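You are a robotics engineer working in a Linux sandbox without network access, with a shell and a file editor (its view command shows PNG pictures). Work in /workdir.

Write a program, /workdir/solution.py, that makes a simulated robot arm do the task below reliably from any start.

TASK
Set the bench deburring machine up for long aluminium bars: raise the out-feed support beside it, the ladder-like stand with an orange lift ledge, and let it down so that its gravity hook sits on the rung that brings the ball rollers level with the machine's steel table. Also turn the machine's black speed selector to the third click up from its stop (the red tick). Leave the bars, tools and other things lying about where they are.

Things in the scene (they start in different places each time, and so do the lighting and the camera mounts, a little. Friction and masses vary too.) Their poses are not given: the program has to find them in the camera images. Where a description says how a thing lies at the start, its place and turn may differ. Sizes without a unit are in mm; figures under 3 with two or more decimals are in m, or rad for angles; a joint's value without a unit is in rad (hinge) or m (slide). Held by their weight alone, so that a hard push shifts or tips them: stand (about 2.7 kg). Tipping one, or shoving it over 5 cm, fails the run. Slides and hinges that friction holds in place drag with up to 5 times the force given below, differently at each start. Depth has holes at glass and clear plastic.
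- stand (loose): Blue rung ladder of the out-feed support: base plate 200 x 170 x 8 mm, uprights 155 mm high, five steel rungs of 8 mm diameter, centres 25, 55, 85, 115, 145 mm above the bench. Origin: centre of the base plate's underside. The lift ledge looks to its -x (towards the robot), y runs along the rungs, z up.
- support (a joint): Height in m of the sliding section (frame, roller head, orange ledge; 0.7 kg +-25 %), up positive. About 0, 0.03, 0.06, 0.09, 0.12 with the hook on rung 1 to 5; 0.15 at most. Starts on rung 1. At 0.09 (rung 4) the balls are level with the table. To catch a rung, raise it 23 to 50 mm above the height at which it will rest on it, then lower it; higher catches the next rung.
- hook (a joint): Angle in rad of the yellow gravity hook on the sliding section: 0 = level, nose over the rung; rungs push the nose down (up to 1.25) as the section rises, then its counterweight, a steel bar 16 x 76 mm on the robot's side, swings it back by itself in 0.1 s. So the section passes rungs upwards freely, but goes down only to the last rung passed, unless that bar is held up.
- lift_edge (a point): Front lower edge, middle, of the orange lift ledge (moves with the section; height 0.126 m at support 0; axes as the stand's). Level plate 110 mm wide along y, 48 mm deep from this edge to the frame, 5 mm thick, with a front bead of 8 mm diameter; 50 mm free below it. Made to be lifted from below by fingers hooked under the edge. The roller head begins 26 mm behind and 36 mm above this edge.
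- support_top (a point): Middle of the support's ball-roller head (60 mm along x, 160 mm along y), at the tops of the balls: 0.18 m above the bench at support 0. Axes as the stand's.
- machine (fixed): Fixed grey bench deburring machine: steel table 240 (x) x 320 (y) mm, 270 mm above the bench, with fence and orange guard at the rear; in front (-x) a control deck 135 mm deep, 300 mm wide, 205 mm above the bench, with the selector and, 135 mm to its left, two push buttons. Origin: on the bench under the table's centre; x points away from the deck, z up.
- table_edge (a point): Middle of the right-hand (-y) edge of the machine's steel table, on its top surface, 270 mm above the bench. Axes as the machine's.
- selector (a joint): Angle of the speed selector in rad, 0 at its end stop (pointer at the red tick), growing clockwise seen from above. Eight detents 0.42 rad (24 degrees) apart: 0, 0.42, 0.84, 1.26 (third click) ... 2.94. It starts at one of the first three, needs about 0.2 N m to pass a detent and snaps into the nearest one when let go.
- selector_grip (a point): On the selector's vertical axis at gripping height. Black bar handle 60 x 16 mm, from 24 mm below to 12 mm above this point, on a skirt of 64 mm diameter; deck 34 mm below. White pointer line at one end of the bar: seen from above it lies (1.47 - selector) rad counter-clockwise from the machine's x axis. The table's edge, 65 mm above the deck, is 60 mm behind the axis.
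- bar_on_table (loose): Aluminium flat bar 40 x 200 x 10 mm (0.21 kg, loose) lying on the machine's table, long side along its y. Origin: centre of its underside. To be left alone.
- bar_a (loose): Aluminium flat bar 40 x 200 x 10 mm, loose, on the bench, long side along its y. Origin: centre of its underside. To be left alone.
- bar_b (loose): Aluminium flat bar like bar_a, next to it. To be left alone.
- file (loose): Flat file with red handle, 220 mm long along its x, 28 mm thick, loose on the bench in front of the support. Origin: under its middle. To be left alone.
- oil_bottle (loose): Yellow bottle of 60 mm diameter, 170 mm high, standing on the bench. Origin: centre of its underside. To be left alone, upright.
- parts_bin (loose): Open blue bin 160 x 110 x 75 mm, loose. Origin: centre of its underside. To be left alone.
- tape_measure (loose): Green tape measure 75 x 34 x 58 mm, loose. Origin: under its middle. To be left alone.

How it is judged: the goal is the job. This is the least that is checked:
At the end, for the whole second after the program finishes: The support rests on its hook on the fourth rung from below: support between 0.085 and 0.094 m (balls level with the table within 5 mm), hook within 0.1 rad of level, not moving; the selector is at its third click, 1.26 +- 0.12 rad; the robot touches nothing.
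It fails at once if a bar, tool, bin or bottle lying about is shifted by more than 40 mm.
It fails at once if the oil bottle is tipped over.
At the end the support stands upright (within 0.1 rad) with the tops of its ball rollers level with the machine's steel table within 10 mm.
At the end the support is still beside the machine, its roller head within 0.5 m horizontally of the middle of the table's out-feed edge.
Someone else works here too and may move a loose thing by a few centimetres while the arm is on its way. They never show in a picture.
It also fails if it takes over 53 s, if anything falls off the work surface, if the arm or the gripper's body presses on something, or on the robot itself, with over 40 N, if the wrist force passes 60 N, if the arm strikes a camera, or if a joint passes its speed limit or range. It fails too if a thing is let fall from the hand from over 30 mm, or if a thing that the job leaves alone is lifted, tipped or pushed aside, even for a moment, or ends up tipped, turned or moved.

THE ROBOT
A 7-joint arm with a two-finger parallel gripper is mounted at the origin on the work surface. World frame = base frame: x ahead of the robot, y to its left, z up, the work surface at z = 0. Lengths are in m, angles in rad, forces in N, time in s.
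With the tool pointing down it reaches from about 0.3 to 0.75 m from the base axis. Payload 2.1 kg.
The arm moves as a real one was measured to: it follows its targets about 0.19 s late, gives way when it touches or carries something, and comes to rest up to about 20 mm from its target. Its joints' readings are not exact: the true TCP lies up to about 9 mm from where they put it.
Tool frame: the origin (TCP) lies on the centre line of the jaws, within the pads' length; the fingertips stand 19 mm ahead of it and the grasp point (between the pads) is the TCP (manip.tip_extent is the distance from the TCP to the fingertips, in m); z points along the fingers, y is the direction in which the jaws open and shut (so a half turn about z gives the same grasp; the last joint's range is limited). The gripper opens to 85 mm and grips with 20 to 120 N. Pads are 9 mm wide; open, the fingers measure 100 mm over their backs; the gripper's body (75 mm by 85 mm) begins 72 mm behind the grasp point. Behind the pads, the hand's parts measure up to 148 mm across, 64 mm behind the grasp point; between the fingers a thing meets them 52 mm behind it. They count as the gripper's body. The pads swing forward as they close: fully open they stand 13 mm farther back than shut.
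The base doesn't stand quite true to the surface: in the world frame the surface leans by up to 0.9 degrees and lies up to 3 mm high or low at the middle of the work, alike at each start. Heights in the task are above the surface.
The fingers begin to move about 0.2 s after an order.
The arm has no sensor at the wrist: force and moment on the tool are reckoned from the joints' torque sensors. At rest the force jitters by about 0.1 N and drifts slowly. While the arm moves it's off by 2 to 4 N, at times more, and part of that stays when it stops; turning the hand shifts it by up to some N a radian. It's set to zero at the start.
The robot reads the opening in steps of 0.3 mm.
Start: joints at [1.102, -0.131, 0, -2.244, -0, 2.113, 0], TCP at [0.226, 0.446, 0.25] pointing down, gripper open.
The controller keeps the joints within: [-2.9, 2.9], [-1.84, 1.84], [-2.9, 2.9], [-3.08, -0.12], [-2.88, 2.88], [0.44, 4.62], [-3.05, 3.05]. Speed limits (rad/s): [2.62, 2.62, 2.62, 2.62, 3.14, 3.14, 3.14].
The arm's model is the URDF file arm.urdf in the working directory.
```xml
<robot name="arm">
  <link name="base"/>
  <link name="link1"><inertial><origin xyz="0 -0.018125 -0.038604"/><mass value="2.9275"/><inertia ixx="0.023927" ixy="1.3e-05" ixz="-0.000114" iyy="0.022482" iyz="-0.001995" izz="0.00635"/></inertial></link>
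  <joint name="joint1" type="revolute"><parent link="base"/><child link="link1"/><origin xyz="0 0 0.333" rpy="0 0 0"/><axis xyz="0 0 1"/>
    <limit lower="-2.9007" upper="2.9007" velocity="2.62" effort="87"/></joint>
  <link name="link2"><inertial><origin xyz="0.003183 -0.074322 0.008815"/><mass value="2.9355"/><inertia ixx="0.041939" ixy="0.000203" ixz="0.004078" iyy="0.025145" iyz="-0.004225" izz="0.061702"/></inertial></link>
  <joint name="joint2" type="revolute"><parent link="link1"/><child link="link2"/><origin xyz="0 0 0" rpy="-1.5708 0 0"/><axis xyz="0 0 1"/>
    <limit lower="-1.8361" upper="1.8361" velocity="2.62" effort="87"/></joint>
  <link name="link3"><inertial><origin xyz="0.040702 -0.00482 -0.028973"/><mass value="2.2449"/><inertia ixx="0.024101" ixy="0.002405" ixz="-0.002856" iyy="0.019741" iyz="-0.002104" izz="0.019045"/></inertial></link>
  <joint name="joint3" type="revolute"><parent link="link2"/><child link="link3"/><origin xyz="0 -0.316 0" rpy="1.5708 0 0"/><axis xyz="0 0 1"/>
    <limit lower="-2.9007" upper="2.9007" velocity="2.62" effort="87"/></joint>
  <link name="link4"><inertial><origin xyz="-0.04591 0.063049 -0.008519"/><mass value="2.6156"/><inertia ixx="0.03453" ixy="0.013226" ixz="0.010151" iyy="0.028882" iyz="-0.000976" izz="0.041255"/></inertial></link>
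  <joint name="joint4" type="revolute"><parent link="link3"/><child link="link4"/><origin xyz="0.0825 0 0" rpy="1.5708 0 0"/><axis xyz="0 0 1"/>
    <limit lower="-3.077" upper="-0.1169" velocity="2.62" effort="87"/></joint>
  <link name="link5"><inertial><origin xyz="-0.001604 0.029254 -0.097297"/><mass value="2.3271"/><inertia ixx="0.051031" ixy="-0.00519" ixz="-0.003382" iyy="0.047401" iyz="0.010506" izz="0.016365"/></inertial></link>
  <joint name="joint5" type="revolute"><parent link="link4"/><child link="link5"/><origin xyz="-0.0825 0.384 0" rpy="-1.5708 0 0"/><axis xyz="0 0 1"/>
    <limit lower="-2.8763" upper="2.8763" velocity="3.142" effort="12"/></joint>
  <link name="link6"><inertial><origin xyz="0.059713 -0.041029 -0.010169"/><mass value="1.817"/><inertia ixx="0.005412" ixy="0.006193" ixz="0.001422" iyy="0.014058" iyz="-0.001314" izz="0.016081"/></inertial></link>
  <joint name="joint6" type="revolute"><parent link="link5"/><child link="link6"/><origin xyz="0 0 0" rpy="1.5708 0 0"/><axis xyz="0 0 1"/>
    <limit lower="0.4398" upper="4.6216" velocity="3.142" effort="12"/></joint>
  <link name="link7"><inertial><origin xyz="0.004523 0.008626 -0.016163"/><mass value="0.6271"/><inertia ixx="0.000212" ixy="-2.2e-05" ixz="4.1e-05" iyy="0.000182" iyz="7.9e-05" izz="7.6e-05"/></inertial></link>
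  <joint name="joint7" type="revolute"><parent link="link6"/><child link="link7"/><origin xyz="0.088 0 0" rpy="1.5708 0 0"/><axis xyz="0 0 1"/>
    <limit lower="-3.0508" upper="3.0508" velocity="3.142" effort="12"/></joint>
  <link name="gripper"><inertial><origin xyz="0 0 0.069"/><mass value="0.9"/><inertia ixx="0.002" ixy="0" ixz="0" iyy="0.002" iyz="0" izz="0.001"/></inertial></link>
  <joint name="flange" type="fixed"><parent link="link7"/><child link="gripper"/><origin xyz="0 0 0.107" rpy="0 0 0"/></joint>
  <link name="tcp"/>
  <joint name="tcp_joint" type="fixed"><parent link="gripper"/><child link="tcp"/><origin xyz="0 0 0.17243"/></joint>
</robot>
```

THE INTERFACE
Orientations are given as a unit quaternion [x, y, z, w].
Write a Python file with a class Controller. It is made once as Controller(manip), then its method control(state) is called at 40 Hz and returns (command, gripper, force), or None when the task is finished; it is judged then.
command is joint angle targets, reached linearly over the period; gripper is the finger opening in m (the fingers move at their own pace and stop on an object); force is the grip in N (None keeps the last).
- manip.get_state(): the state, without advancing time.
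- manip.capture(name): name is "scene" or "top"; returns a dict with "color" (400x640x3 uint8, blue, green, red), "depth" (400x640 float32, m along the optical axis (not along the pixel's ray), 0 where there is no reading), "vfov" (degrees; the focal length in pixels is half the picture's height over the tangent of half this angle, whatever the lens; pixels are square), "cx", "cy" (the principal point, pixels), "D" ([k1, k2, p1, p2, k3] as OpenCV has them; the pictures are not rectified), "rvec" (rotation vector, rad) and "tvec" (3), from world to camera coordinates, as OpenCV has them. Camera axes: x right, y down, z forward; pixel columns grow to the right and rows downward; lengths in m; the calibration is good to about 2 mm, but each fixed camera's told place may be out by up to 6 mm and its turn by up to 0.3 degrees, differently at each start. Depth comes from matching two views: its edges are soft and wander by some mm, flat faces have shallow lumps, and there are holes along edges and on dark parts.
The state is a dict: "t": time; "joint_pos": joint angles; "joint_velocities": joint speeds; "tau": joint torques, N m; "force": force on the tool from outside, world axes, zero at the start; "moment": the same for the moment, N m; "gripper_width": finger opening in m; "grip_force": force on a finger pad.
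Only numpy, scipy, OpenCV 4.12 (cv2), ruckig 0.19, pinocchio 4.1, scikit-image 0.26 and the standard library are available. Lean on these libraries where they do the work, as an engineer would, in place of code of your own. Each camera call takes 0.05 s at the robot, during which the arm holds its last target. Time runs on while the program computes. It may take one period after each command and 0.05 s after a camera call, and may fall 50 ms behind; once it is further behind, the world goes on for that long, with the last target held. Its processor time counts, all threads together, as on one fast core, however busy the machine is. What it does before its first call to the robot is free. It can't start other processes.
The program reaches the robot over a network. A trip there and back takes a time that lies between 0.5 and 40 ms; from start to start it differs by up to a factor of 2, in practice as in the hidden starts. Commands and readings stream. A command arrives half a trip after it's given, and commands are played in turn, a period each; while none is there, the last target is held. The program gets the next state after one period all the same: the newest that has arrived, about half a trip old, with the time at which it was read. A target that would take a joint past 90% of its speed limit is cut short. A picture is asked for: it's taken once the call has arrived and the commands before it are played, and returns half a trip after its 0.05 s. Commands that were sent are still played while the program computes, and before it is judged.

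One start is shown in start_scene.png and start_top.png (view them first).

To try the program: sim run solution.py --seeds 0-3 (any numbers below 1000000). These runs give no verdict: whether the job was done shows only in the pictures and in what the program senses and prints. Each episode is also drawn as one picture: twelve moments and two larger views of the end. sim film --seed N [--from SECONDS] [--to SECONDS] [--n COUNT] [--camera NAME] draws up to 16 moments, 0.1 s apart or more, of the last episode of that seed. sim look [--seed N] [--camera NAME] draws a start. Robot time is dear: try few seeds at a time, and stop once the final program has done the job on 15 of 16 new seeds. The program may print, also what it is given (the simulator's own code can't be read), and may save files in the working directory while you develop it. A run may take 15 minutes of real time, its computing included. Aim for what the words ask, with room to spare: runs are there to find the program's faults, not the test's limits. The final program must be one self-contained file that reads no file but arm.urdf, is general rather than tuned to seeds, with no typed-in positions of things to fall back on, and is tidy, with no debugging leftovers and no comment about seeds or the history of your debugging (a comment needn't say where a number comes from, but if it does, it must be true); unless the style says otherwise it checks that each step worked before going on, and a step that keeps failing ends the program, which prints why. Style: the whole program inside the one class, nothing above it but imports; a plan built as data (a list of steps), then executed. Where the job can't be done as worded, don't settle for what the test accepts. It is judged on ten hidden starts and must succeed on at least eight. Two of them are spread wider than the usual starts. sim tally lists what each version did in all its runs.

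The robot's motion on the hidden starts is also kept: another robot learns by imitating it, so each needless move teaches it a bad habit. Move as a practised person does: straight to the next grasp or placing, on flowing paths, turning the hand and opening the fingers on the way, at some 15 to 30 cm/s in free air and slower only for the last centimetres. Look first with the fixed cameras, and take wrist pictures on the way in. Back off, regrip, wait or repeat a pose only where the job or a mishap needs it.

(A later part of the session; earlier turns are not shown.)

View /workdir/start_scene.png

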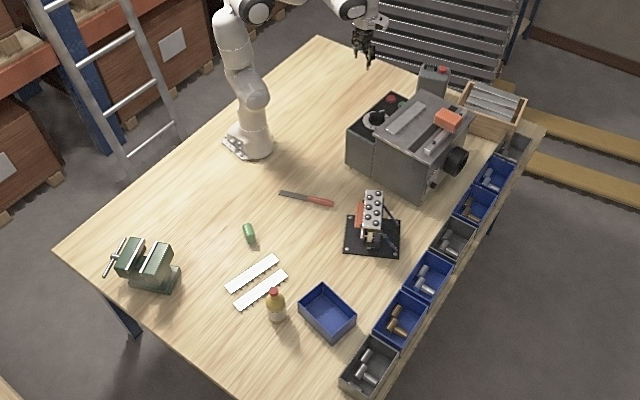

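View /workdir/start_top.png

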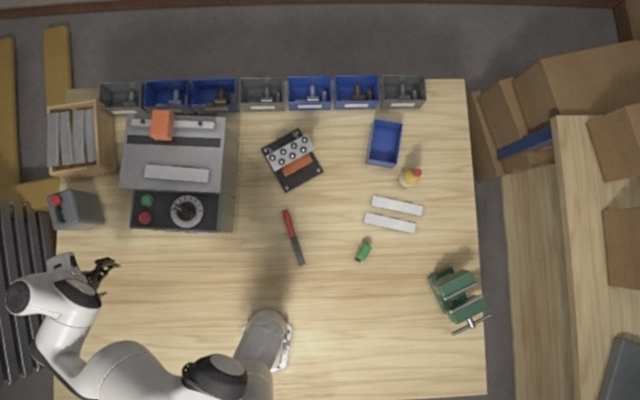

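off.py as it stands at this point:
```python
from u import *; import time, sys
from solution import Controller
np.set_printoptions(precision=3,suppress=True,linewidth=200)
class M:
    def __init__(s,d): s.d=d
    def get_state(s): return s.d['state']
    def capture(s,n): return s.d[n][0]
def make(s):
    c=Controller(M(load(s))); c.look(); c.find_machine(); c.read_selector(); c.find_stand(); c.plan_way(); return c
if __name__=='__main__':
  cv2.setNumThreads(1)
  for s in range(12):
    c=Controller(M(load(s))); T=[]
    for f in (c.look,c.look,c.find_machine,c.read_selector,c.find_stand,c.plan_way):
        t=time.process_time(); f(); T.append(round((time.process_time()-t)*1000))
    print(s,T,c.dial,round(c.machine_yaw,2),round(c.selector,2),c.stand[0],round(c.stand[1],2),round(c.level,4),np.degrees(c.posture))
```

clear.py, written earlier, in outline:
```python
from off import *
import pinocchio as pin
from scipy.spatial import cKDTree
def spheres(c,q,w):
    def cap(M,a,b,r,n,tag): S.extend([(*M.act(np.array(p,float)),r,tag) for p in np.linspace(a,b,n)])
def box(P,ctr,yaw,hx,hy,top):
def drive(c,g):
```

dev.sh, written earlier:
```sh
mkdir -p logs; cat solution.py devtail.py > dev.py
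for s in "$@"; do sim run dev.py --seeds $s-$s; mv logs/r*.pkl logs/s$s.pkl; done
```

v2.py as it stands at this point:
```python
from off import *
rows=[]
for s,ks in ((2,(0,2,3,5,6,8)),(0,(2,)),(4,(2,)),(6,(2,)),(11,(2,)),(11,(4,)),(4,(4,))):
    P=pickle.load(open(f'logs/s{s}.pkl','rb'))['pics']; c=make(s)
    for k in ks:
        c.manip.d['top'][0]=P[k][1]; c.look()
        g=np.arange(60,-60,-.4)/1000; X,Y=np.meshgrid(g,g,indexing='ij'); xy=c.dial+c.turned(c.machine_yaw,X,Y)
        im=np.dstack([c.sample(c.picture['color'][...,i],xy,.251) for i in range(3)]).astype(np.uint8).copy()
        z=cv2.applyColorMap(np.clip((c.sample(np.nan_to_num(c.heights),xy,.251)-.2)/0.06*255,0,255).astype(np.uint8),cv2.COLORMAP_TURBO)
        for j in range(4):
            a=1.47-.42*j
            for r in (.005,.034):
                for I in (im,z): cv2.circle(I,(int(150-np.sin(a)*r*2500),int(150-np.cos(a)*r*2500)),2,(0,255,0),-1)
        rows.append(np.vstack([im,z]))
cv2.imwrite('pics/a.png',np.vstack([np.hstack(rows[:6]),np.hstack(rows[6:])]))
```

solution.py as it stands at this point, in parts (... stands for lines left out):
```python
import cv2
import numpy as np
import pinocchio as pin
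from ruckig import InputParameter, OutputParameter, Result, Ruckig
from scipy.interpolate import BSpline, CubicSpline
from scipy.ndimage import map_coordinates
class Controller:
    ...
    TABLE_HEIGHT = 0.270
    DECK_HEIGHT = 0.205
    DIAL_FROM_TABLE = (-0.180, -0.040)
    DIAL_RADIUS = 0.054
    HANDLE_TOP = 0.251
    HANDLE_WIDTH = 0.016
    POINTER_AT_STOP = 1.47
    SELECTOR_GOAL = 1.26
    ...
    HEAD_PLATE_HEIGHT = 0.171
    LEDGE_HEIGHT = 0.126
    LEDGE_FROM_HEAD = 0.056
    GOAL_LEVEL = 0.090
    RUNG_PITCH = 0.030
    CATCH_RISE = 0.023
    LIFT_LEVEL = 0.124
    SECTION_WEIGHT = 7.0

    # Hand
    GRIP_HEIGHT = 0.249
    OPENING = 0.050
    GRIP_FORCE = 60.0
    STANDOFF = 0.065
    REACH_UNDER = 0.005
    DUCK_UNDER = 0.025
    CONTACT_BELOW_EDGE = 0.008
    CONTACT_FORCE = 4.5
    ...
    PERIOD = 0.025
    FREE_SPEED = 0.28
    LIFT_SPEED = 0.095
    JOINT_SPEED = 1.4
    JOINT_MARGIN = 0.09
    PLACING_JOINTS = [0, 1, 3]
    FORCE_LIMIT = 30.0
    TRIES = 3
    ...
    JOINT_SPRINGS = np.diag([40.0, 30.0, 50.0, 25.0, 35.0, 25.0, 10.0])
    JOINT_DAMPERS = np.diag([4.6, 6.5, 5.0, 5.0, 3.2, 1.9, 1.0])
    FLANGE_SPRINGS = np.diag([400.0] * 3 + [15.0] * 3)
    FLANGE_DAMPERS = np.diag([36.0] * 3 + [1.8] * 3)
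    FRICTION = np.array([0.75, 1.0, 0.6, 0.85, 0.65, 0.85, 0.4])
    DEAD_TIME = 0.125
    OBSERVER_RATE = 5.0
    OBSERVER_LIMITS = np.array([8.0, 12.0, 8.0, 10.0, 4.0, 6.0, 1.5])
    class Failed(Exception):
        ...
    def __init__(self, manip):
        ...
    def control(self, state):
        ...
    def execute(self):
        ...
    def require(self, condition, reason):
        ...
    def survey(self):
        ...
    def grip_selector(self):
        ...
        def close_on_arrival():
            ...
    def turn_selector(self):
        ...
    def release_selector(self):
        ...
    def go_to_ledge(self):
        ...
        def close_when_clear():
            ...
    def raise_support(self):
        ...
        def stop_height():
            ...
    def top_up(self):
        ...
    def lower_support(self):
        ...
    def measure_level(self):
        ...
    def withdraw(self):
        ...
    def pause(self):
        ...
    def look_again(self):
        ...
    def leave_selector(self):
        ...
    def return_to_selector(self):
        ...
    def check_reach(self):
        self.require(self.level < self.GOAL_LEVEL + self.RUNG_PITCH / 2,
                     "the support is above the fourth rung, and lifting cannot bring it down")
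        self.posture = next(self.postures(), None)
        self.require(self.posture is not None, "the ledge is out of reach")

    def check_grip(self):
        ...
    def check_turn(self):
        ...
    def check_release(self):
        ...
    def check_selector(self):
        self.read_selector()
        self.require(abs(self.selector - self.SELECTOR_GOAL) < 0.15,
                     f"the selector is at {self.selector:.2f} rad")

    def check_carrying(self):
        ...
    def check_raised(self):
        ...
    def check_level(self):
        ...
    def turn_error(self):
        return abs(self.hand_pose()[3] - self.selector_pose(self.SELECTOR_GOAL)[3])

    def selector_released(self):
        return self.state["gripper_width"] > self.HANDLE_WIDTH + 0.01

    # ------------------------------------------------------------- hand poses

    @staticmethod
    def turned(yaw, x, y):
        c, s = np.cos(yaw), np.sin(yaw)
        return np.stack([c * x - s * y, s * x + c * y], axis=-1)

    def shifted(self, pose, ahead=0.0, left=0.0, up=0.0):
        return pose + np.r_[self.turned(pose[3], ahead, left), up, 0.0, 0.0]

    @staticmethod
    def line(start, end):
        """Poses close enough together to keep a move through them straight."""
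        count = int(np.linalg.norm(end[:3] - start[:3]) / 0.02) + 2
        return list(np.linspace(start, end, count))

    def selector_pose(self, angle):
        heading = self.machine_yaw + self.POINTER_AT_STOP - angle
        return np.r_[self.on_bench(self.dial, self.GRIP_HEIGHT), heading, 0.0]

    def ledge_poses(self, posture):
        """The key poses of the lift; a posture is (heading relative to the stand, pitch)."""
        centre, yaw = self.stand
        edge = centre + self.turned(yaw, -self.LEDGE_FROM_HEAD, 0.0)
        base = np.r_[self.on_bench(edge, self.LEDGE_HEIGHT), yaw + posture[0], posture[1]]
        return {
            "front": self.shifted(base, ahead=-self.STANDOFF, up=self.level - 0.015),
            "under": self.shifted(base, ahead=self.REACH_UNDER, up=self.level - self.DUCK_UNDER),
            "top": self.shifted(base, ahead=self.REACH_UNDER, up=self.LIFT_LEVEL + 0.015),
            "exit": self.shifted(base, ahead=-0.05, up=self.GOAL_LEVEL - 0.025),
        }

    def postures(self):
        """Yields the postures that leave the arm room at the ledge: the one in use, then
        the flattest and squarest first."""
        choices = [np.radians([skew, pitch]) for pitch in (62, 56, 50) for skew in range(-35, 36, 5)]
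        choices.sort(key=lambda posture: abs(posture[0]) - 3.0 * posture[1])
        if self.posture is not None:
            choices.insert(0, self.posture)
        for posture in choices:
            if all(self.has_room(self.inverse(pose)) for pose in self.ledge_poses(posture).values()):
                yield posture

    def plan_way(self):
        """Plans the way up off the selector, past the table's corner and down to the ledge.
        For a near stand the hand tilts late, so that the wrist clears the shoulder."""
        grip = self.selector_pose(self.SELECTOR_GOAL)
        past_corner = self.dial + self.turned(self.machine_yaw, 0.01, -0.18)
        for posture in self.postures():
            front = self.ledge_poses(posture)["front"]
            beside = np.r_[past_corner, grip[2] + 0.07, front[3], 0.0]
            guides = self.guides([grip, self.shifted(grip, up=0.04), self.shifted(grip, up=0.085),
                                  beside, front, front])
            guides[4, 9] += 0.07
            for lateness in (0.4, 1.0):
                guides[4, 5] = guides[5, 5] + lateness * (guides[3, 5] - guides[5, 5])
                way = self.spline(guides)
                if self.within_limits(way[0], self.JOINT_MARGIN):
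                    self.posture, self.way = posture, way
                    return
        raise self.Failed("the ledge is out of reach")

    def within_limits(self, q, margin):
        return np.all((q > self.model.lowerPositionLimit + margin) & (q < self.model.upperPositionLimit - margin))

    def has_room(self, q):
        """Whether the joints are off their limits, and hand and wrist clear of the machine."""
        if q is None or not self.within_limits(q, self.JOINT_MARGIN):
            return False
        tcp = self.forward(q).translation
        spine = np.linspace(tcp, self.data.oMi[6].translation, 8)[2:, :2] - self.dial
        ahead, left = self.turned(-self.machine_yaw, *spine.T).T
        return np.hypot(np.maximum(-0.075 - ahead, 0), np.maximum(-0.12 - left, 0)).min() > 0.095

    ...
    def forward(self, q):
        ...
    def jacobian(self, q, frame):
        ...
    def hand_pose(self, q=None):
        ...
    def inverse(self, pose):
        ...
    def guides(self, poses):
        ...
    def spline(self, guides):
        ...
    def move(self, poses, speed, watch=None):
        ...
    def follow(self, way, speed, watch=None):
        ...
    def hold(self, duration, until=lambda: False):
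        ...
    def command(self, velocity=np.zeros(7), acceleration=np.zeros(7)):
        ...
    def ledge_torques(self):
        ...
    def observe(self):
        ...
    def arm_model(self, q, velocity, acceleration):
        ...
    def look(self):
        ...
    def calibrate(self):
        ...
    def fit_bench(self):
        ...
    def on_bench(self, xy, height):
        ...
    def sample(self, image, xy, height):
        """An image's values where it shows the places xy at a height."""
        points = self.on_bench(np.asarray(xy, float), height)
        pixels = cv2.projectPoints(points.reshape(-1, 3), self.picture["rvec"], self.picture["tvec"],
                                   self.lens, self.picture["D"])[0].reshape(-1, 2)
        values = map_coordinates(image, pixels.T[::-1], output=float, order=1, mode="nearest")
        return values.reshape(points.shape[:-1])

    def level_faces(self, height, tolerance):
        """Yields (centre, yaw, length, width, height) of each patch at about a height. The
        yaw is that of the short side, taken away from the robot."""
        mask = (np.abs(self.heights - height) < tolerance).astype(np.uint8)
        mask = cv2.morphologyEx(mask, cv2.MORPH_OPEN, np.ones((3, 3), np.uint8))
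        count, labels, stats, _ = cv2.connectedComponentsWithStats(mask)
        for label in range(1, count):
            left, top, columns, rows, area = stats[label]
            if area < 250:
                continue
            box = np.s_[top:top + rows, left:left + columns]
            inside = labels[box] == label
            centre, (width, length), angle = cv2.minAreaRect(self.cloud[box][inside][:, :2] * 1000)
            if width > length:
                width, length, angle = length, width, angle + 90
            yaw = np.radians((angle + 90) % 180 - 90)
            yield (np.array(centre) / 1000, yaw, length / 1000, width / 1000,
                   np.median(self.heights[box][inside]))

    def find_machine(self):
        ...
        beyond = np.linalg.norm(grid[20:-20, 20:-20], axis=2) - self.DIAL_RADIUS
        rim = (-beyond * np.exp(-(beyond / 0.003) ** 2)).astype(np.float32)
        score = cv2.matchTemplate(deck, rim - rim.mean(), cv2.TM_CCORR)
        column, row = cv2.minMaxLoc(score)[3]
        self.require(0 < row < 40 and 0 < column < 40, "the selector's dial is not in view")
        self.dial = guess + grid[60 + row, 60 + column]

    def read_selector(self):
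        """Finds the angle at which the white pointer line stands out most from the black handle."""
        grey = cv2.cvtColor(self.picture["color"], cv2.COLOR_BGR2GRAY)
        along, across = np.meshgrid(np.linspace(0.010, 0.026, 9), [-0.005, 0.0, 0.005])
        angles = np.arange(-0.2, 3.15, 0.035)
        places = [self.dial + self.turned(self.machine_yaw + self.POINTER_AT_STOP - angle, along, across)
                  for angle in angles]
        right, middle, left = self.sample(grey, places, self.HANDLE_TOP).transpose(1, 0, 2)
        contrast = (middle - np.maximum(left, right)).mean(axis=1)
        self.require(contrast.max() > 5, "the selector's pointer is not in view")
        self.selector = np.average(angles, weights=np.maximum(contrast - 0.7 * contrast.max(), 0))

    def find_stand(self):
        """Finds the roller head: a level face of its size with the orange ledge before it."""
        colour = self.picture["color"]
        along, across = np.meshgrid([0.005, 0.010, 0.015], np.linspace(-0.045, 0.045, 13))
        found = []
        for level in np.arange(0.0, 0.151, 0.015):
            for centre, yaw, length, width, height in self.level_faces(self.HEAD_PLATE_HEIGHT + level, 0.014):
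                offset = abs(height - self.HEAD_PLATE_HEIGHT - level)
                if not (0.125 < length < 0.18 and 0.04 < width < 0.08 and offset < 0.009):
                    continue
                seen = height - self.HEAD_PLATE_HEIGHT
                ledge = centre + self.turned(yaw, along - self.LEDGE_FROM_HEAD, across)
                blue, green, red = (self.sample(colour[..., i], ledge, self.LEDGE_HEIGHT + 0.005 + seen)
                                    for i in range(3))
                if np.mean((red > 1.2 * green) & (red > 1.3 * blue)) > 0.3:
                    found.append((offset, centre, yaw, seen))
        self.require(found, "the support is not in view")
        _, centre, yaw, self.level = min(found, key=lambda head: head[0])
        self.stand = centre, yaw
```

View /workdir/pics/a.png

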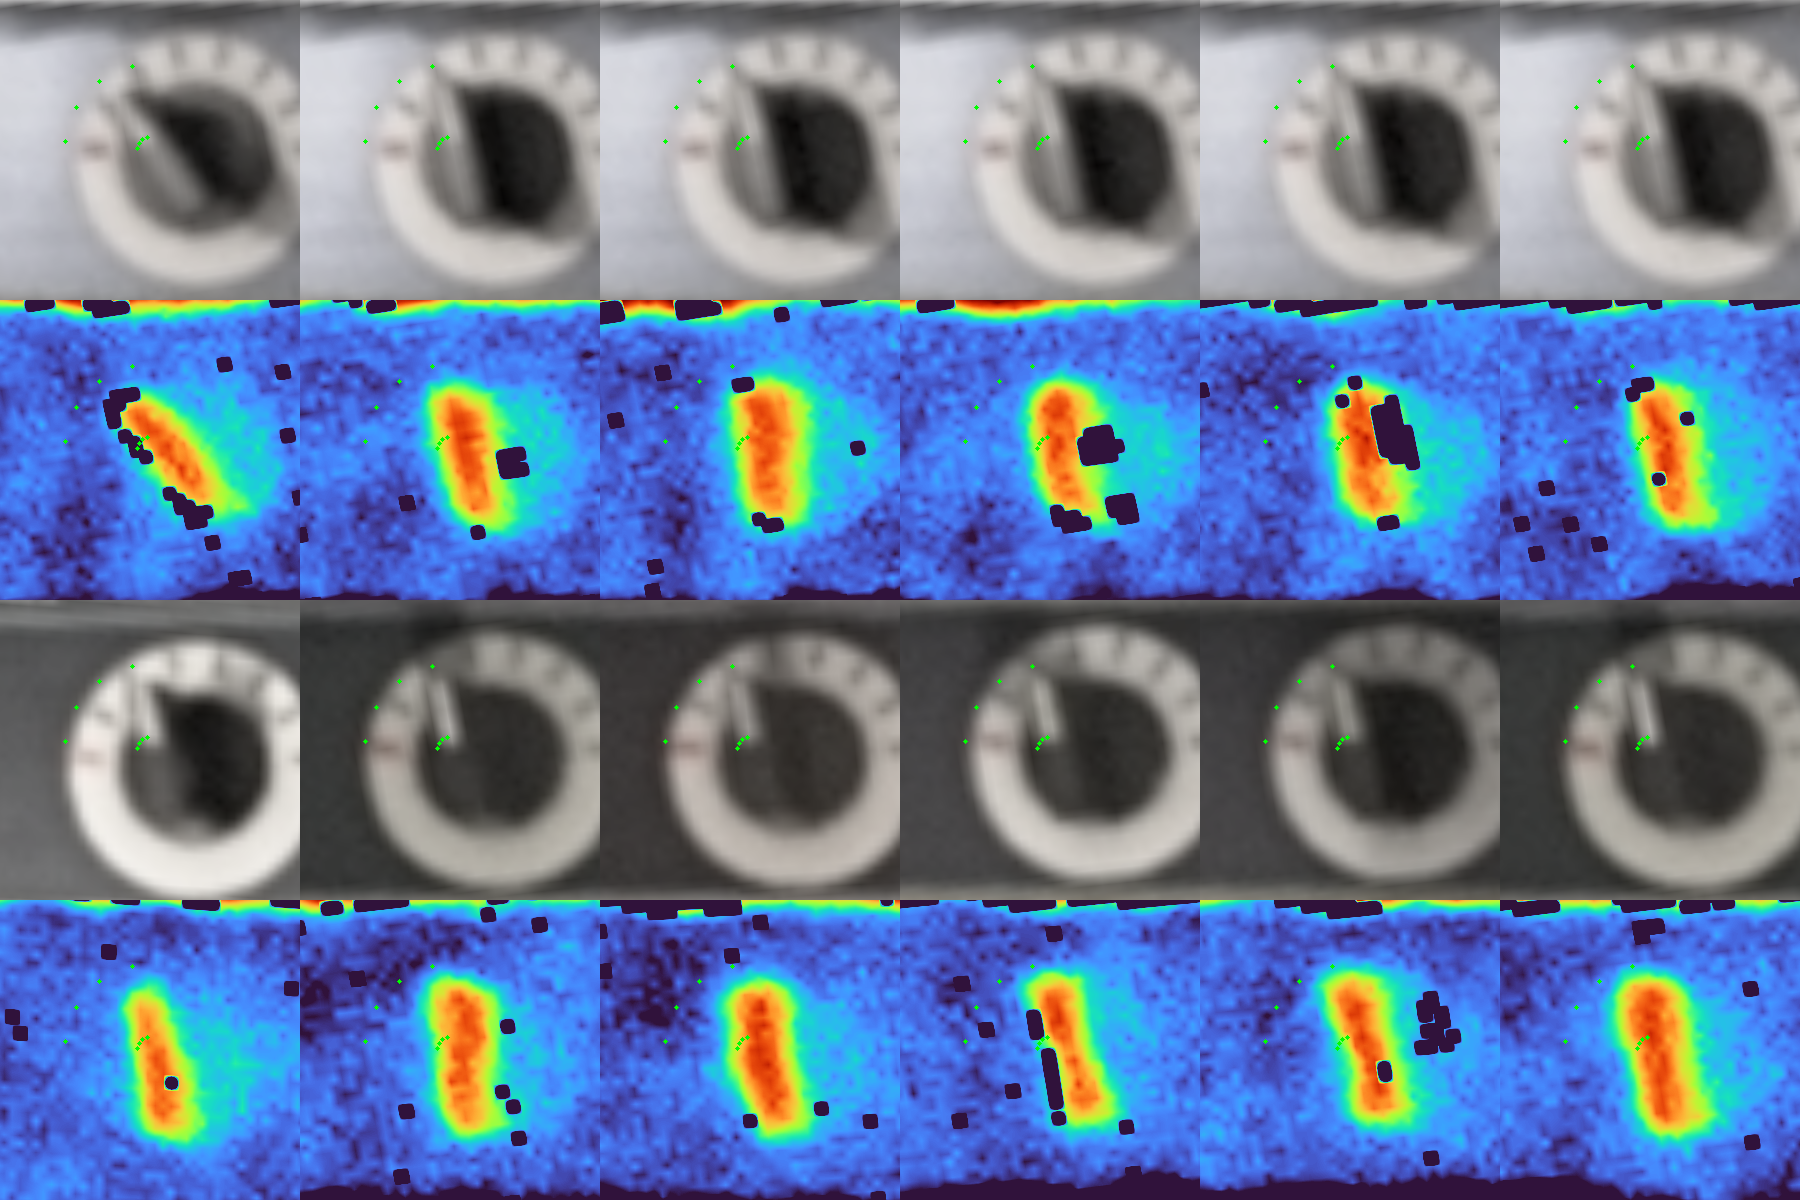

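```bash
cd /workdir; python3 - <<'E'
s=open('solution.py').read()
def rep(a,b,n=1):
    global s
    assert s.count(a)>=1,a
    s=s.replace(a,b)
a=s.index('    def read_selector('); b=s.index('    def find_stand(')
s=s[:a]+'''    def read_selector(self):
        """Reads the selector's angle from the handle's ridge in depth, refined by the white
        pointer line unless glare hides it."""
        span = np.arange(-0.04, 0.041, 0.002)
        grid = np.dstack(np.meshgrid(span, span))
        heights = self.sample(self.heights, self.dial + grid, self.HANDLE_TOP)
        ridge = grid[np.abs(heights - self.HANDLE_TOP) < 0.018]
        self.require(50 < len(ridge) < 600, "the selector's handle is not in view")
        at_stop = self.machine_yaw + self.POINTER_AT_STOP
        self.selector = (at_stop - self.long_axis(ridge) + 0.25) % np.pi - 0.25

        grey = cv2.cvtColor(self.picture["color"], cv2.COLOR_BGR2GRAY)
        along, across = np.meshgrid(np.linspace(0.010, 0.026, 9), [-0.005, 0.0, 0.005])
        angles = self.selector + np.linspace(-0.3, 0.3, 21)
        places = [self.dial + self.turned(at_stop - angle, along, across) for angle in angles]
        right, middle, left = self.sample(grey, places, self.HANDLE_TOP).transpose(1, 0, 2)
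        contrast = (middle - np.maximum(left, right)).mean(axis=1)
        if contrast.max() > 15:
            self.selector = np.average(angles, weights=np.maximum(contrast - 0.7 * contrast.max(), 0))

'''+s[b:]
rep('''            centre, (width, length), angle = cv2.minAreaRect(self.cloud[box][inside][:, :2] * 1000)
            if width > length:
                width, length, angle = length, width, angle + 90
            yaw = np.radians((angle + 90) % 180 - 90)
            yield (np.array(centre) / 1000, yaw, length / 1000, width / 1000,
                   np.median(self.heights[box][inside]))
''','''            points = self.cloud[box][inside][:, :2]
            centre, (width, length), angle = cv2.minAreaRect(points * 1000)
            if width > length:
                width, length, angle = length, width, angle + 90
            yaw = np.radians((angle + 90) % 180 - 90)
            if length > 2 * width:  # ragged depth edges turn a slim patch's box more than its axis
                yaw = self.long_axis(points) % np.pi - np.pi / 2
            yield (np.array(centre) / 1000, yaw, length / 1000, width / 1000,
                   np.median(self.heights[box][inside]))
''')
rep('''    def level_faces(''','''    @staticmethod
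    def long_axis(points):
        x, y = np.linalg.eigh(np.cov(points.T))[1][:, -1]
        return np.arctan2(y, x)

    def level_faces(''')
rep('self.SELECTOR_GOAL) < 0.15,','self.SELECTOR_GOAL) < 0.2,')
rep('a posture is (heading relative to the stand, pitch)',"a posture is the hand's (heading, pitch)")
rep('yaw + posture[0], posture[1]]','posture]')
a=s.index('    def postures('); b=s.index('    def plan_way(')
s=s[:a]+'''    def postures(self, margin):
        """Yields the postures that leave the arm room at the ledge: the flattest and squarest
        first or, once one is in use, the nearest to that."""
        yaw = self.stand[1]
        choices = [np.radians([skew, pitch]) + [yaw, 0] for pitch in (62, 56, 50) for skew in range(-35, 36, 5)]
        if self.posture is None:
            choices.sort(key=lambda posture: abs(posture[0] - yaw) - 3.0 * posture[1])
        else:
            if abs(self.posture[0] - yaw) < np.radians(40):
                choices.append(self.posture)
            choices.sort(key=lambda posture: np.abs(posture - self.posture) @ [1.0, 3.0])
        for posture in choices:
            if all(self.has_room(self.inverse(pose), margin) for pose in self.ledge_poses(posture).values()):
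                yield posture

'''+s[b:]
rep('next(self.postures(), None)','next(self.postures(self.JOINT_MARGIN / 2), None)')
rep('in self.postures():','in self.postures(self.JOINT_MARGIN):')
rep('def has_room(self, q):','def has_room(self, q, margin):'); rep('self.within_limits(q, self.JOINT_MARGIN)','self.within_limits(q, margin)')
rep('OPENING = 0.050','OPENING = 0.054')
open('solution.py','w').write(s)
E
cat > v3.py <<'E'
from off import *
import glob
for s in range(12):
    c=make(s); pics=list(c.manip.d['top'])
    try: pics+=[p[1] for p in pickle.load(open(f'logs/s{s}.pkl','rb'))['pics']]
    except FileNotFoundError: pass
    o=[];y=[]
    la=c.long_axis
    for p in pics:
        c.manip.d['top'][0]=p; c.look(); rec=[]
        c.long_axis=lambda P:(rec.append((len(P),la(P))),la(P))[1]
        try: c.read_selector(); o.append('%.2f/%.2f(%d)'%(c.selector,(c.machine_yaw+1.47-rec[0][1]+.25)%np.pi-.25,rec[0][0]))
        except c.Failed: o.append('-')
        c.find_stand(); y.append(c.stand[1])
    print(s,*o); print('     ',np.array(y))
E
python3 v3.py
```

```text
0 0.86/0.82(244) 0.85/0.89(211) 0.86/0.93(187) 2.10/2.10(174) 1.34/1.27(195) 1.34/1.30(207) 1.34/1.29(211)
      [-0.248 -0.211 -0.212 -0.241 -0.238 -0.178 -0.2  ]
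1 -0.01/0.07(179) -0.00/0.13(181)
      [-0.076 -0.031]
2 0.73/0.73(231) 0.74/0.74(212) 0.79/0.79(185) 1.84/1.84(180) 1.23/1.23(236) 1.39/1.39(270) 1.81/1.81(146) 1.34/1.34(222) 1.25/1.25(198) 1.31/1.31(129) 1.23/1.23(218)
      [-0.409 -0.342 -0.358 -0.387 -0.36  -0.382 -0.345 -0.338 -0.343 -0.341 -0.333]
3 0.06/0.02(223) 0.06/-0.00(213)
      [-0.268 -0.27 ]
4 0.39/0.39(267) 0.40/0.39(267) 0.39/0.39(258) 1.80/1.80(140) 1.31/1.39(273) 1.31/1.36(291) 1.31/1.25(324)
      [0.336 0.333 0.352 0.342 0.356 0.348 0.351]
5 0.85/0.86(269) 0.85/0.93(254)
      [-0.494 -0.491]
6 -0.00/-0.07(188) -0.01/-0.08(184) -0.01/-0.03(143) 1.95/1.95(128) 1.28/1.30(286) 1.29/1.32(248) 1.29/1.33(272)
      [-0.04  -0.039  0.016 -0.044 -0.032 -0.019 -0.011]
7 0.42/0.43(232) 0.43/0.29(181)
      [-0.028 -0.023]
8 0.36/0.40(230) 0.35/0.55(243)
      [-0.065 -0.091]
9 0.41/0.46(207) 0.41/0.48(239)
      [-0.071 -0.054]
10 0.85/0.80(266) 0.84/0.82(275)
      [-0.056 -0.052]
11 0.65/0.73(191) 0.65/0.73(183) 0.66/0.70(216) 1.44/1.42(73) 1.30/1.20(202) 1.32/1.21(189) 1.30/1.24(221)
      [-0.157 -0.139 -0.128 -0.135 -0.111 -0.121 -0.113]
```

```bash
cd /workdir; cat > occ.py <<'E'
from clear import *
c=make(0); rs=np.random.RandomState(1); n=0; R=[]
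def allsph(q):
    S=list(spheres(c,q,0)[:,:4]); o=c.data.oMi
    for p in np.linspace((0,0,-.22),(0,0,-.05),4): S.append([*o[3].act(p),.065])
    for p in np.linspace((0,0,-.09),(0,0,.09),3): S.append([*o[4].act(p),.06])
    return np.array(S)
def gap(S,p,cam):
    u=(cam-p)/np.linalg.norm(cam-p); d=S[:,:3]-p; a=d@u; k=a>.03
    return (np.linalg.norm(d-np.outer(a,u),axis=1)-S[:,3])[k].min()
for i in range(300):
    c.machine_yaw=rs.uniform(-.2,.2); c.dial=np.array([rs.uniform(.385,.49),rs.uniform(.17,.3)]); c.selector=1.26
    c.stand=(np.array([rs.uniform(.52,.70),rs.uniform(-.28,-.03)]),rs.uniform(-.6,.6)); c.level=0; c.posture=None
    if c.dial[1]-c.stand[0][1]<.27: continue
    n+=1
    try: c.plan_way()
    except c.Failed: print('unreach',c.dial,c.stand); continue
    cam=np.array([.33,-.178,1.32])+rs.uniform(-.015,.015,3); P=c.ledge_poses(c.posture); r=[]
    r.append(gap(allsph(c.inverse(P['front'])),np.r_[c.dial,.25],cam))
    for k,l in(('front',0),('top',.135),('exit',.09)):
        S=allsph(c.inverse(P[k])); r.append(min(gap(S,np.r_[c.stand[0]+c.turned(c.stand[1],-.03,y),.171+l],cam) for y in(-.08,0,.08)))
    R.append(r)
    if r[0]<.03 or min(r[1:])<.01: print(c.dial,c.stand[0],round(c.stand[1],2),np.degrees(c.posture-[c.stand[1],0]),np.array(r))
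print(n,np.percentile(R,[0,5,50],axis=0))
E
OMP_NUM_THREADS=1 python3 occ.py; bash dev.sh 2 12 13 14 15 16
```

```text
unreach [0.429 0.259] (array([ 0.557, -0.06 ]), -0.5671348881624886)
unreach [0.398 0.25 ] (array([ 0.522, -0.145]), -0.5963784520564843)
unreach [0.412 0.216] (array([ 0.539, -0.083]), -0.47209934785343866)
unreach [0.404 0.244] (array([ 0.528, -0.083]), -0.37247286261804413)
unreach [0.463 0.237] (array([ 0.592, -0.033]), -0.5661088558045048)
280 [[0.063 0.132 0.059 0.128]
 [0.09  0.146 0.06  0.137]
 [0.192 0.157 0.084 0.159]]
seed 2: ran (13.79 s, 0.07 s of it while the program computed)
  peaks (forces smoothed over 0.04 s; joint_speed as a share of its limit): {'wrist_N': 13.96, 'joint_speed': 0.45}
  printed:
      t 0.00 selector 0.77
      t 0.00 stand [ 555. -199.] yaw -0.36 level -0.3 tcpz 249.4 edgez 123.6
      t 3.33 stand [ 555. -200.] yaw -0.38 level -0.2 tcpz 243.8 edgez 123.7
      t 7.47 selector 1.20
      t 7.47 stand [ 556. -200.] yaw -0.39 level -0.6 tcpz 106.7 edgez 123.4
      t 10.43 stand [ 552. -199.] yaw -0.35 level 129.0 tcpz 241.2 edgez 253.0
      t 12.39 stand [ 552. -198.] yaw -0.36 level 90.7 tcpz 184.1 edgez 214.6
    Done: selector at 1.20 rad, support at 91 mm.
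      posture [-31.  62.]
seed 2 drawn, picture: /workdir/pics/film_20_2.png
1 run
seed 12: ran (13.17 s, 0.07 s of it while the program computed)
  peaks (forces smoothed over 0.04 s; joint_speed as a share of its limit): {'wrist_N': 10.67, 'joint_speed': 0.42}
  printed:
      t 0.00 selector 0.85
      t 0.00 stand [638. -99.] yaw 0.10 level -1.6 tcpz 249.4 edgez 119.6
      t 3.32 stand [ 637. -102.] yaw 0.16 level -0.7 tcpz 243.7 edgez 120.5
      t 6.78 selector 1.29
      t 6.78 stand [638. -98.] yaw 0.13 level -1.1 tcpz 104.3 edgez 120.1
      t 9.83 stand [639. -97.] yaw 0.13 level 130.6 tcpz 246.4 edgez 251.8
      t 11.79 stand [641. -98.] yaw 0.13 level 89.1 tcpz 186.8 edgez 210.3
    Done: selector at 1.29 rad, support at 89 mm.
      posture [ 6. 62.]
seed 12 drawn, picture: /workdir/pics/film_21_12.png
1 run
seed 13: ran (13.37 s, 0.07 s of it while the program computed)
  peaks (forces smoothed over 0.04 s; joint_speed as a share of its limit): {'wrist_N': 11.87, 'joint_speed': 0.44}
  printed:
      t 0.00 selector 0.97
      t 0.00 stand [ 562. -114.] yaw 0.16 level -0.1 tcpz 249.4 edgez 130.6
      t 3.03 stand [ 559. -112.] yaw 0.14 level -0.1 tcpz 251.8 edgez 130.5
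      t 7.14 selector 1.43
      t 7.14 stand [ 560. -112.] yaw 0.14 level -0.5 tcpz 114.0 edgez 130.1
      t 10.04 stand [ 559. -114.] yaw 0.15 level 129.2 tcpz 241.8 edgez 259.9
      t 11.99 stand [ 560. -113.] yaw 0.16 level 90.0 tcpz 185.0 edgez 220.7
    Done: selector at 1.43 rad, support at 90 mm.
      posture [ 9. 62.]
seed 13 drawn, picture: /workdir/pics/film_22_13.png
1 run
seed 14: ran (13.46 s)
  peaks (forces smoothed over 0.04 s; joint_speed as a share of its limit): {'wrist_N': 13.0, 'joint_speed': 0.47}
  printed:
      t 0.00 selector 0.40
      t 0.00 stand [ 581. -145.] yaw 0.39 level -2.2 tcpz 249.4 edgez 131.5
      t 3.62 stand [ 582. -146.] yaw 0.40 level -0.9 tcpz 256.0 edgez 132.9
      t 7.22 selector 1.27
      t 7.22 stand [ 581. -146.] yaw 0.43 level -2.0 tcpz 117.0 edgez 131.7
      t 10.12 stand [ 579. -146.] yaw 0.38 level 128.9 tcpz 245.0 edgez 262.6
      t 12.07 stand [ 579. -145.] yaw 0.39 level 88.4 tcpz 188.4 edgez 222.1
    Done: selector at 1.27 rad, support at 88 mm.
      posture [22. 62.]
seed 14 drawn, picture: /workdir/pics/film_23_14.png
1 run
seed 15: ran (13.26 s, 0.08 s of it while the program computed)
  peaks (forces smoothed over 0.04 s; joint_speed as a share of its limit): {'wrist_N': 10.61, 'joint_speed': 0.42}
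  printed:
      t 0.00 selector 0.86
      t 0.00 stand [ 592. -251.] yaw -0.10 level -0.8 tcpz 249.4 edgez 130.7
      t 3.40 stand [ 591. -250.] yaw -0.10 level -1.0 tcpz 254.3 edgez 130.4
      t 7.00 selector 1.32
      t 7.00 stand [ 591. -252.] yaw -0.10 level -1.5 tcpz 114.4 edgez 130.0
      t 9.93 stand [ 591. -253.] yaw -0.08 level 128.5 tcpz 247.5 edgez 260.0
      t 11.88 stand [ 592. -252.] yaw -0.09 level 87.9 tcpz 190.2 edgez 219.4
    Done: selector at 1.32 rad, support at 88 mm.
      posture [-6. 62.]
seed 15 drawn, picture: /workdir/pics/film_24_15.png
1 run
seed 16: ran (13.83 s, 0.11 s of it while the program computed)
  peaks (forces smoothed over 0.04 s; joint_speed as a share of its limit): {'wrist_N': 15.13, 'joint_speed': 0.47}
  printed:
      t 0.00 selector 0.83
      t 0.00 stand [496. -92.] yaw -0.06 level 0.3 tcpz 249.3 edgez 123.8
      t 3.57 stand [496. -90.] yaw -0.04 level -0.6 tcpz 244.9 edgez 122.8
      t 7.54 selector 1.27
      t 7.54 stand [496. -90.] yaw -0.04 level -0.7 tcpz 106.7 edgez 122.8
      t 10.51 stand [493. -89.] yaw 0.01 level 129.1 tcpz 241.6 edgez 252.5
      t 12.46 stand [495. -91.] yaw -0.02 level 90.2 tcpz 181.8 edgez 213.6
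    Done: selector at 1.27 rad, support at 90 mm.
      posture [27. 62.]
seed 16 drawn, picture: /workdir/pics/film_25_16.png
1 run
```

```bash
cd /workdir; cat > v4.py <<'E'
import pickle,cv2,numpy as np,sys
ims=[]
for s in sys.argv[1:]:
    P=pickle.load(open(f'logs/s{s}.pkl','rb'))['pics']
    ims.append(np.hstack([cv2.resize(P[k][1]['color'][90:290,110:460],None,fx=1.8,fy=1.8,interpolation=cv2.INTER_CUBIC) for k in (0,-2,-1)]))
cv2.imwrite('pics/b.png',np.vstack(ims))
E
python3 v4.py 12 13 14 15 16
cat > cov.py <<'E'
from clear import *
c=make(0)
for dial in ([.44,.24],[.40,.20]):
  c.dial=np.array(dial); c.machine_yaw=0
  for y in (-.04,-.1,-.17,-.25):
    if dial[1]-y<.27: continue
    print('dial',dial,'y',y)
    for x in (.46,.49,.52,.55,.58,.72):
        o=[]
        for yaw in np.arange(-.7,.71,.14):
            c.stand=(np.array([x,y]),yaw); c.level=0; c.posture=None
            try: c.plan_way(); o.append('%3d/%d'%(round(np.degrees(c.posture[0]-yaw)),round(np.degrees(c.posture[1]))))
            except c.Failed: o.append('  --  ')
        print('  ',x,*o)
E
OMP_NUM_THREADS=1 python3 cov.py
```

View /workdir/pics/b.png

```text
dial [0.44, 0.24] y -0.04
   0.46   --     --     --     --     --     --     --     --     --     --    35/50
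   0.49   --     --     --     --     --     --    35/62  20/62  10/62   0/62   0/62
   0.52   --     --     --     --    35/62  25/62  20/62  10/62   0/62   0/62   0/62
   0.55   --     --     --    35/62  30/62  20/62  10/62   0/62   0/62   0/62   0/62
   0.58   --     --    35/62  30/62  20/62  10/62   0/62   0/62   0/62   0/62   0/62
   0.72   --    30/62  20/62  10/62   0/62   0/62   0/62   0/62   0/62   0/62   0/62
dial [0.44, 0.24] y -0.1
   0.46   --     --     --     --     --     --     --     --     --    30/56   5/62
   0.49   --     --     --     --    35/56  30/62  20/62   5/62   0/62   0/62   0/62
   0.52   --     --     --    35/62  25/62  20/62  10/62   0/62   0/62   0/62   0/62
   0.55   --     --    35/56  30/62  20/62  10/62   0/62   0/62   0/62   0/62   0/62
   0.58  20/62  10/62   5/56  -5/62  10/62   5/62   0/62   0/62   0/62   0/62   0/62
   0.72  30/62  20/62  10/62   0/62   0/62   0/62   0/62   0/62   0/62   0/62   0/62
dial [0.44, 0.24] y -0.17
   0.46   --     --     --     --     --     --    35/62   5/62   0/62   0/62   0/62
   0.49   --     --    35/50  30/62  20/62  10/62   0/62   0/62   0/62   0/62   0/62
   0.52   0/62   --    35/62  25/62  15/62   5/62   0/62   0/62   0/62   0/62   0/62
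   0.55   5/62   0/62 -10/62  15/62  10/62   0/62   0/62   0/62   0/62   0/62   0/62
   0.58  10/62   0/62   0/62 -10/62   0/62   0/62   0/62   0/62   0/62   0/62   0/62
   0.72  15/62  10/62   0/62   0/62   0/62   0/62   0/62   0/62   0/62   0/62   0/62
dial [0.44, 0.24] y -0.25
   0.46 -15/50  35/62  30/62  20/62  10/62   0/62   0/62   0/62   0/62   0/62   0/62
   0.49 -10/62 -20/62  20/62  15/62   5/62   0/62   0/62   0/62   0/62   0/62   0/62
   0.52   0/62 -10/62  15/62   5/62   0/62   0/62   0/62   0/62   0/62   0/62   0/62
   0.55   0/62   0/62 -10/62   0/62   0/62   0/62   0/62   0/62   0/62   0/62   0/62
   0.58   0/62   0/62   0/62   0/62   0/62   0/62   0/62   0/62   0/62   0/62   0/62
   0.72   0/62   0/62   0/62   0/62   0/62   0/62   0/62   0/62   0/62   0/62 -10/62
dial [0.4, 0.2] y -0.1
   0.46   --     --     --     --     --     --     --     --     --     --    25/56
   0.49   --     --     --     --     --    30/62  20/62  10/62   0/62   0/62   0/62
   0.52   --     --     --    35/62  25/62  20/62  10/62   0/62   0/62   0/62   0/62
   0.55   --     --    35/56  30/62  20/62  10/62   0/62   0/62   0/62   0/62   0/62
   0.58   --    35/56  30/62  20/62  10/62   5/62   0/62   0/62   0/62   0/62   0/62
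   0.72  35/62  25/62  15/62   5/62   0/62   0/62   0/62   0/62   0/62   0/62   0/62
dial [0.4, 0.2] y -0.17
   0.46   --     --     --     --     --     --     --    30/62   0/62   0/62   0/62
   0.49   --     --    35/50  30/62  20/62  10/62   0/62   0/62   0/62   0/62   0/62
   0.52   --     --    35/62  25/62  15/62   5/62   0/62   0/62   0/62   0/62   0/62
   0.55   --    35/62  25/62  15/62  10/62   0/62   0/62   0/62   0/62   0/62   0/62
   0.58  20/62  10/62   0/62 -10/62   0/62   0/62   0/62   0/62   0/62   0/62   0/62
   0.72  25/62  15/62   5/62   0/62   0/62   0/62   0/62   0/62   0/62   0/62   0/62
dial [0.4, 0.2] y -0.25
   0.46   --    35/62  30/62  20/62  10/62   0/62   0/62   0/62   0/62   0/62   0/62
   0.49   --    30/62  20/62  15/62   5/62   0/62   0/62   0/62   0/62   0/62   0/62
   0.52   0/62 -10/62  15/62   5/62   0/62   0/62   0/62   0/62   0/62   0/62   0/62
   0.55   5/62   0/62 -10/62   0/62   0/62   0/62   0/62   0/62   0/62   0/62   0/62
   0.58   5/62   0/62   0/62   0/62   0/62   0/62   0/62   0/62   0/62   0/62   0/62
   0.72  10/62   0/62   0/62   0/62   0/62   0/62   0/62   0/62   0/62   0/62 -10/62
```

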